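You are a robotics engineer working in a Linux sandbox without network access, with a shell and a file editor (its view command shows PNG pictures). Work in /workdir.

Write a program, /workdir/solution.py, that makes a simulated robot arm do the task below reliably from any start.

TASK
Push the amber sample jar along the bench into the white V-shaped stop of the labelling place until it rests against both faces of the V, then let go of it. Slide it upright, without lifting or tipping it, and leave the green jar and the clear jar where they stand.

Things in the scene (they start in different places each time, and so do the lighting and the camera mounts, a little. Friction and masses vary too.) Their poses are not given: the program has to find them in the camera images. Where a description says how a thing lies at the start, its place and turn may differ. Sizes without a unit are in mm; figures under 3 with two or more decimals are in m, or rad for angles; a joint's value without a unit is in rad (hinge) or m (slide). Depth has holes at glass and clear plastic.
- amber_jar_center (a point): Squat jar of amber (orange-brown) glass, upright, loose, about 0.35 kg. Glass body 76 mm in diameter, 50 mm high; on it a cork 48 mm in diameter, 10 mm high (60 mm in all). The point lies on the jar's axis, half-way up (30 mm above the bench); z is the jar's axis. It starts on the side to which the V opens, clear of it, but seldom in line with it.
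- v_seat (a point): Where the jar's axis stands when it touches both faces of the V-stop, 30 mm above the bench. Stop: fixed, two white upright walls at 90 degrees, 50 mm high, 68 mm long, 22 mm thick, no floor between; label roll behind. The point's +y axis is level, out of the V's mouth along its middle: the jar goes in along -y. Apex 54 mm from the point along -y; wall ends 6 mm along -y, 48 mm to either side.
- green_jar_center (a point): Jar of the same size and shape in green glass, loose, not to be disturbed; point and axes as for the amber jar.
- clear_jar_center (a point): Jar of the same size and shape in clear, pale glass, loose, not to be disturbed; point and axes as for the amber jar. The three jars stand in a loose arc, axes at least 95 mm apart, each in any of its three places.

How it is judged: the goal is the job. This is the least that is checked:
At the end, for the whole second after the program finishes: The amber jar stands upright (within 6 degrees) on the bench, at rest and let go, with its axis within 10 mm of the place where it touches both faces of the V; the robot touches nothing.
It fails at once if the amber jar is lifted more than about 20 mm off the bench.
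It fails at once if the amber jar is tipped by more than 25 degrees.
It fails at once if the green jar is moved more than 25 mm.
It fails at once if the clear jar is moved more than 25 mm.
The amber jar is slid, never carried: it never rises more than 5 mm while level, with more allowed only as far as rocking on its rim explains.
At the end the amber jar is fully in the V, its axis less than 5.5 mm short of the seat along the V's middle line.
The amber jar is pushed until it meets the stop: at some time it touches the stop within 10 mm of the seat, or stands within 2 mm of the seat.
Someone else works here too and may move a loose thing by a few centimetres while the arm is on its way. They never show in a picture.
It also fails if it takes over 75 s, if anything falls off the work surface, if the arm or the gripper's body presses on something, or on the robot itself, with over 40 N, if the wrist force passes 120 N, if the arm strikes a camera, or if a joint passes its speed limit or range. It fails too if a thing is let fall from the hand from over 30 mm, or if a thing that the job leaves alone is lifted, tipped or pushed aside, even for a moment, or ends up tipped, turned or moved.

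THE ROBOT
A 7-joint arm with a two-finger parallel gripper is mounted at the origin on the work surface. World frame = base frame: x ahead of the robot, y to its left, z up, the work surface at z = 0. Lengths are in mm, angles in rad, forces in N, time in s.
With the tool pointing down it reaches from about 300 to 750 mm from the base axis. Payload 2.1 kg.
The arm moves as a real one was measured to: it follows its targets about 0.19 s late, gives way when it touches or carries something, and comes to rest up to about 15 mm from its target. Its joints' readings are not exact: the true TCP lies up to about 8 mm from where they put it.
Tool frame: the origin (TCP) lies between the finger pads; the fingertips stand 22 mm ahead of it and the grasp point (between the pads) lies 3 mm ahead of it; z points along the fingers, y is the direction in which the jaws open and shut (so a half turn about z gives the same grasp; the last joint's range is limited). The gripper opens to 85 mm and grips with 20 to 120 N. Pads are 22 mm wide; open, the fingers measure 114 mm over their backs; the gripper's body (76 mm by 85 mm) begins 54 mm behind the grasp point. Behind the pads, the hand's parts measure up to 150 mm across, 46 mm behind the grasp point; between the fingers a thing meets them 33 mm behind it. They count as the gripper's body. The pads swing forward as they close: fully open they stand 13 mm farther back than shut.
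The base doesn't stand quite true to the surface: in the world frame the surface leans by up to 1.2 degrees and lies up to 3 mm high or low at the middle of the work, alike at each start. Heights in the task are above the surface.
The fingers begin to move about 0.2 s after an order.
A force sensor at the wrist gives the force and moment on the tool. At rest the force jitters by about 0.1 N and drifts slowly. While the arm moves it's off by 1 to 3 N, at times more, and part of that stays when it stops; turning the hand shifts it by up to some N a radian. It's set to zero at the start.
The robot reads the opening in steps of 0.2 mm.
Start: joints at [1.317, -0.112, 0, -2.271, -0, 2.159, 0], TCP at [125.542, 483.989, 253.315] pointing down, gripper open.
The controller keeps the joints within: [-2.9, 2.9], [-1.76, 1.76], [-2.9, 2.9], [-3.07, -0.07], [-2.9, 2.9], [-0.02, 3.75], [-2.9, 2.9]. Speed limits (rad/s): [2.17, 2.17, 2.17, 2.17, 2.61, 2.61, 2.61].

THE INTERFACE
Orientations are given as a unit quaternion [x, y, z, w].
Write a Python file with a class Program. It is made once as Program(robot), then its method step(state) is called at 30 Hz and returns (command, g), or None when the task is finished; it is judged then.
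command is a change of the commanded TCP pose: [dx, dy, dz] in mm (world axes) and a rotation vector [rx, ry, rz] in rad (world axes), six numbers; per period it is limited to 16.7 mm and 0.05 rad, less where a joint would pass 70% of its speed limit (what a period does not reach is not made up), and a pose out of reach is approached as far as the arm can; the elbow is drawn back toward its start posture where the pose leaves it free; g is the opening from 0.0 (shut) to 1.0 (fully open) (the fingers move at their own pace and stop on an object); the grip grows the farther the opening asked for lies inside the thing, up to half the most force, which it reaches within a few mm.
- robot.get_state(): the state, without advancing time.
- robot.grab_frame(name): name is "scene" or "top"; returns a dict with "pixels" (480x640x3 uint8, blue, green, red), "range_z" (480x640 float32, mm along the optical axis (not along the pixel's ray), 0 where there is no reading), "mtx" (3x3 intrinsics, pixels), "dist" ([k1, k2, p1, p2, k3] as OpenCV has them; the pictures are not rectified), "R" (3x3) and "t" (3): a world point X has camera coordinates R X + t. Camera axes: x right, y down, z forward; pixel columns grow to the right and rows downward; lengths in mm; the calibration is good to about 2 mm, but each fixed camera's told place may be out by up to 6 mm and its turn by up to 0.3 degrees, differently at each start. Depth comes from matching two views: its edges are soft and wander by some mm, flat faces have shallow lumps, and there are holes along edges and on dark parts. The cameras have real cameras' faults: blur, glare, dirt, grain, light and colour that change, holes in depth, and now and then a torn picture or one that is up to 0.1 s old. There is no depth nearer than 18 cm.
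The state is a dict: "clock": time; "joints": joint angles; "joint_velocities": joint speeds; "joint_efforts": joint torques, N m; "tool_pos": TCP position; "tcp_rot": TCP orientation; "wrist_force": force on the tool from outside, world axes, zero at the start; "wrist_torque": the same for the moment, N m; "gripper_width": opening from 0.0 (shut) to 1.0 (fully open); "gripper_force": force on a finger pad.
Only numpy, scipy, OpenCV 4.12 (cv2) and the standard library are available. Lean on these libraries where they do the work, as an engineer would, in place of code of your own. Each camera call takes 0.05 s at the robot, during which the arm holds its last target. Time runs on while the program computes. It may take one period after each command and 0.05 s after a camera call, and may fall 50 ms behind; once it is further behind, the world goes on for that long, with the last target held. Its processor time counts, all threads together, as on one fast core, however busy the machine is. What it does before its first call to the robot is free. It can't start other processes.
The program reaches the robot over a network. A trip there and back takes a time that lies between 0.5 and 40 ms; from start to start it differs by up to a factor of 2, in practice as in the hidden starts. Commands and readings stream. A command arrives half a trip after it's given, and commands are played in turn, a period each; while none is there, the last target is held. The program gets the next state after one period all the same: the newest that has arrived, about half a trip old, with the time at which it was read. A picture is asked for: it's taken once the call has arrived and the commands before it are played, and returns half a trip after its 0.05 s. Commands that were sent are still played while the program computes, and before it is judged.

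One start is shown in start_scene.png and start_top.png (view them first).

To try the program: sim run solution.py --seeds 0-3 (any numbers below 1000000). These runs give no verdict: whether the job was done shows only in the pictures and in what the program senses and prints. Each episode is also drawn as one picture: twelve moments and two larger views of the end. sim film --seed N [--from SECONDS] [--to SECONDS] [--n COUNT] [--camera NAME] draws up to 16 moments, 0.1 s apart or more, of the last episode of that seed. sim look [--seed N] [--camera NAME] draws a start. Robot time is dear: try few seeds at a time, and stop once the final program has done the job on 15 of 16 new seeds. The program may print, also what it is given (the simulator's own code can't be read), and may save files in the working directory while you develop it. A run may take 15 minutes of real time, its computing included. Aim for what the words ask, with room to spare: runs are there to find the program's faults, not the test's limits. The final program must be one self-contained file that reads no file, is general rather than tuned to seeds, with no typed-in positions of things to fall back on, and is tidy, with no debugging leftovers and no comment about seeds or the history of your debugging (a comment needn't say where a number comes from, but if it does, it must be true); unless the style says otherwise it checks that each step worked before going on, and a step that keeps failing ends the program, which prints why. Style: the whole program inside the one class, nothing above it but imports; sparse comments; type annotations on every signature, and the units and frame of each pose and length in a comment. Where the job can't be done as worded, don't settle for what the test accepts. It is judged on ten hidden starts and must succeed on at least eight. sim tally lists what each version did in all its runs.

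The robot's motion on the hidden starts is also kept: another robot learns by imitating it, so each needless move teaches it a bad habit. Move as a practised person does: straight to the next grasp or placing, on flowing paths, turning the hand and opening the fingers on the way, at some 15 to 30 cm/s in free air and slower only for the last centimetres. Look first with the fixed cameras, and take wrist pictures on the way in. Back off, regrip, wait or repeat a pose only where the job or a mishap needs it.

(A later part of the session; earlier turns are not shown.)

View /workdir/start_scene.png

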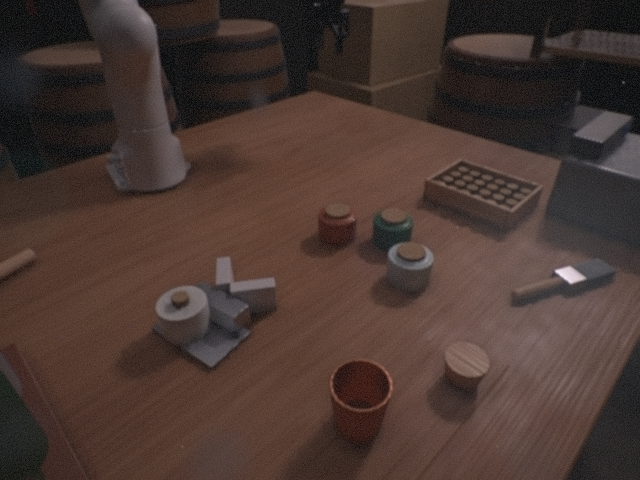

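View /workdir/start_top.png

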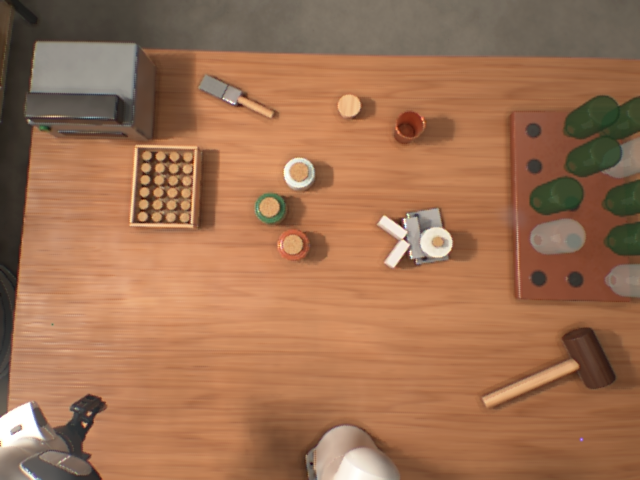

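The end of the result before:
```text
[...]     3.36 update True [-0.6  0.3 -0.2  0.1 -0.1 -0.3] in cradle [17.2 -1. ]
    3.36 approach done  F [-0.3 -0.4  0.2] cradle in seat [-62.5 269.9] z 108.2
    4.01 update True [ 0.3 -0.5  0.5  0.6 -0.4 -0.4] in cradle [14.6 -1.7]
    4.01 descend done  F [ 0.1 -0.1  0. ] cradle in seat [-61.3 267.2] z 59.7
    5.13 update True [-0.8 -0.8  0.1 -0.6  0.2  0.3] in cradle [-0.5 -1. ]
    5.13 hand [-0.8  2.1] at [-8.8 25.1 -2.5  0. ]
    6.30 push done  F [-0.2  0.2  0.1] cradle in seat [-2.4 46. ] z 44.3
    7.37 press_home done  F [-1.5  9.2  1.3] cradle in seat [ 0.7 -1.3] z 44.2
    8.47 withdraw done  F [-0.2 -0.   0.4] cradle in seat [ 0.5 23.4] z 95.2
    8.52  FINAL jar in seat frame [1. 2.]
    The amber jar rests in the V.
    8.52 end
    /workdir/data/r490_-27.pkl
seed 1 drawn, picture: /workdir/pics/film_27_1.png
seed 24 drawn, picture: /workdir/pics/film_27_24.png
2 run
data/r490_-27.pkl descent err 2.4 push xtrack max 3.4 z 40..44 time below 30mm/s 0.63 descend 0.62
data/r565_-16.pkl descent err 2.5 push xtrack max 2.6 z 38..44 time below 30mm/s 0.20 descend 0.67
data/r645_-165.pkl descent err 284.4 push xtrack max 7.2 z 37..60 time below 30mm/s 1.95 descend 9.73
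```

```bash
cd /workdir; sim run solution.py --seeds 1000-1007; sim tally
```

```text
seed 1000: ran (11.37 s, 0.26 s of it while the program computed)
  peaks (forces smoothed over 0.04 s; joint_speed as a share of its limit): {'wrist_N': 13.99, 'joint_speed': 0.35}; upsets: ['amber_jar was moved 30 mm at 2.1 s']
  printed:
    The amber jar rests in the V.
seed 1001: ran (11.72 s, 0.22 s of it while the program computed)
  peaks (forces smoothed over 0.04 s; joint_speed as a share of its limit): {'wrist_N': 12.46, 'joint_speed': 0.39}; upsets: ['amber_jar was moved 31 mm at 2.7 s']
  printed:
    The amber jar rests in the V.
seed 1002: ran (10.26 s, 0.1 s of it while the program computed)
  peaks (forces smoothed over 0.04 s; joint_speed as a share of its limit): {'wrist_N': 15.2, 'joint_speed': 0.38}
  printed:
    The amber jar rests in the V.
seed 1003: ran (11.13 s, 0.23 s of it while the program computed)
  peaks (forces smoothed over 0.04 s; joint_speed as a share of its limit): {'wrist_N': 13.38, 'joint_speed': 0.39}; upsets: ['amber_jar was moved 34 mm at 1.8 s']
  printed:
    The amber jar rests in the V.
seed 1004: ran (10.42 s, 0.23 s of it while the program computed)
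  peaks (forces smoothed over 0.04 s; joint_speed as a share of its limit): {'wrist_N': 15.14, 'joint_speed': 0.41}; upsets: ['amber_jar was moved 32 mm at 2.3 s']
  printed:
    The amber jar rests in the V.
seed 1005: ran (10.93 s, 0.18 s of it while the program computed)
  peaks (forces smoothed over 0.04 s; joint_speed as a share of its limit): {'wrist_N': 15.73, 'joint_speed': 0.39}
  printed:
    The amber jar rests in the V.
seed 1006: ran (11.67 s, 0.26 s of it while the program computed)
  peaks (forces smoothed over 0.04 s; joint_speed as a share of its limit): {'wrist_N': 15.09, 'joint_speed': 0.39}; upsets: ['amber_jar was moved 27 mm at 2.4 s']
  printed:
    The amber jar rests in the V.
seed 1007: ran (11.31 s, 0.3 s of it while the program computed)
  peaks (forces smoothed over 0.04 s; joint_speed as a share of its limit): {'wrist_N': 14.87, 'joint_speed': 0.47}; upsets: ['amber_jar was moved 19 mm at 1.4 s']
  printed:
    The amber jar rests in the V.
seed 1000 drawn, picture: /workdir/pics/film_35_1000.png
seed 1001 drawn, picture: /workdir/pics/film_35_1001.png
seed 1002 drawn, picture: /workdir/pics/film_35_1002.png
seed 1003 drawn, picture: /workdir/pics/film_35_1003.png
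seed 1004 drawn, picture: /workdir/pics/film_35_1004.png
seed 1005 drawn, picture: /workdir/pics/film_35_1005.png
seed 1006 drawn, picture: /workdir/pics/film_35_1006.png
seed 1007 drawn, picture: /workdir/pics/film_35_1007.png
8 run
version 1, cap.py: 8 runs, on seeds 0-7; peak wrist force 0 N, highest fall 0 mm, largest shift of a thing to be left alone 0 mm
version 2, exp1.py: 1 runs, on seeds 0; peak wrist force 1 N, highest fall 0 mm, largest shift of a thing to be left alone 0 mm
version 3, dev.py: 2 runs, on seeds 0-1; peak wrist force 13 N, highest fall 0 mm, largest shift of a thing to be left alone 0 mm
version 4, dev.py: 4 runs, on seeds 11,14,31,34; peak wrist force 11 N, highest fall 0 mm, largest shift of a thing to be left alone 0 mm
version 5, dev.py: 3 runs, on seeds 14,31,34; peak wrist force 17 N, highest fall 0 mm, largest shift of a thing to be left alone 0 mm
version 6, dev.py: 6 runs, on seeds 7,9,15,23,28,39; peak wrist force 17 N, highest fall 0 mm, largest shift of a thing to be left alone 0 mm
version 7, devf.py: 1 runs, on seeds 21; peak wrist force 19 N, highest fall 0 mm, largest shift of a thing to be left alone 0 mm
version 8, dev.py: 2 runs, on seeds 1,24; peak wrist force 15 N, highest fall 0 mm, largest shift of a thing to be left alone 0 mm
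version 9, solution.py as it stands: 8 runs, on seeds 1000-1007; peak wrist force 16 N, highest fall 0 mm, largest shift of a thing to be left alone 0 mm
```

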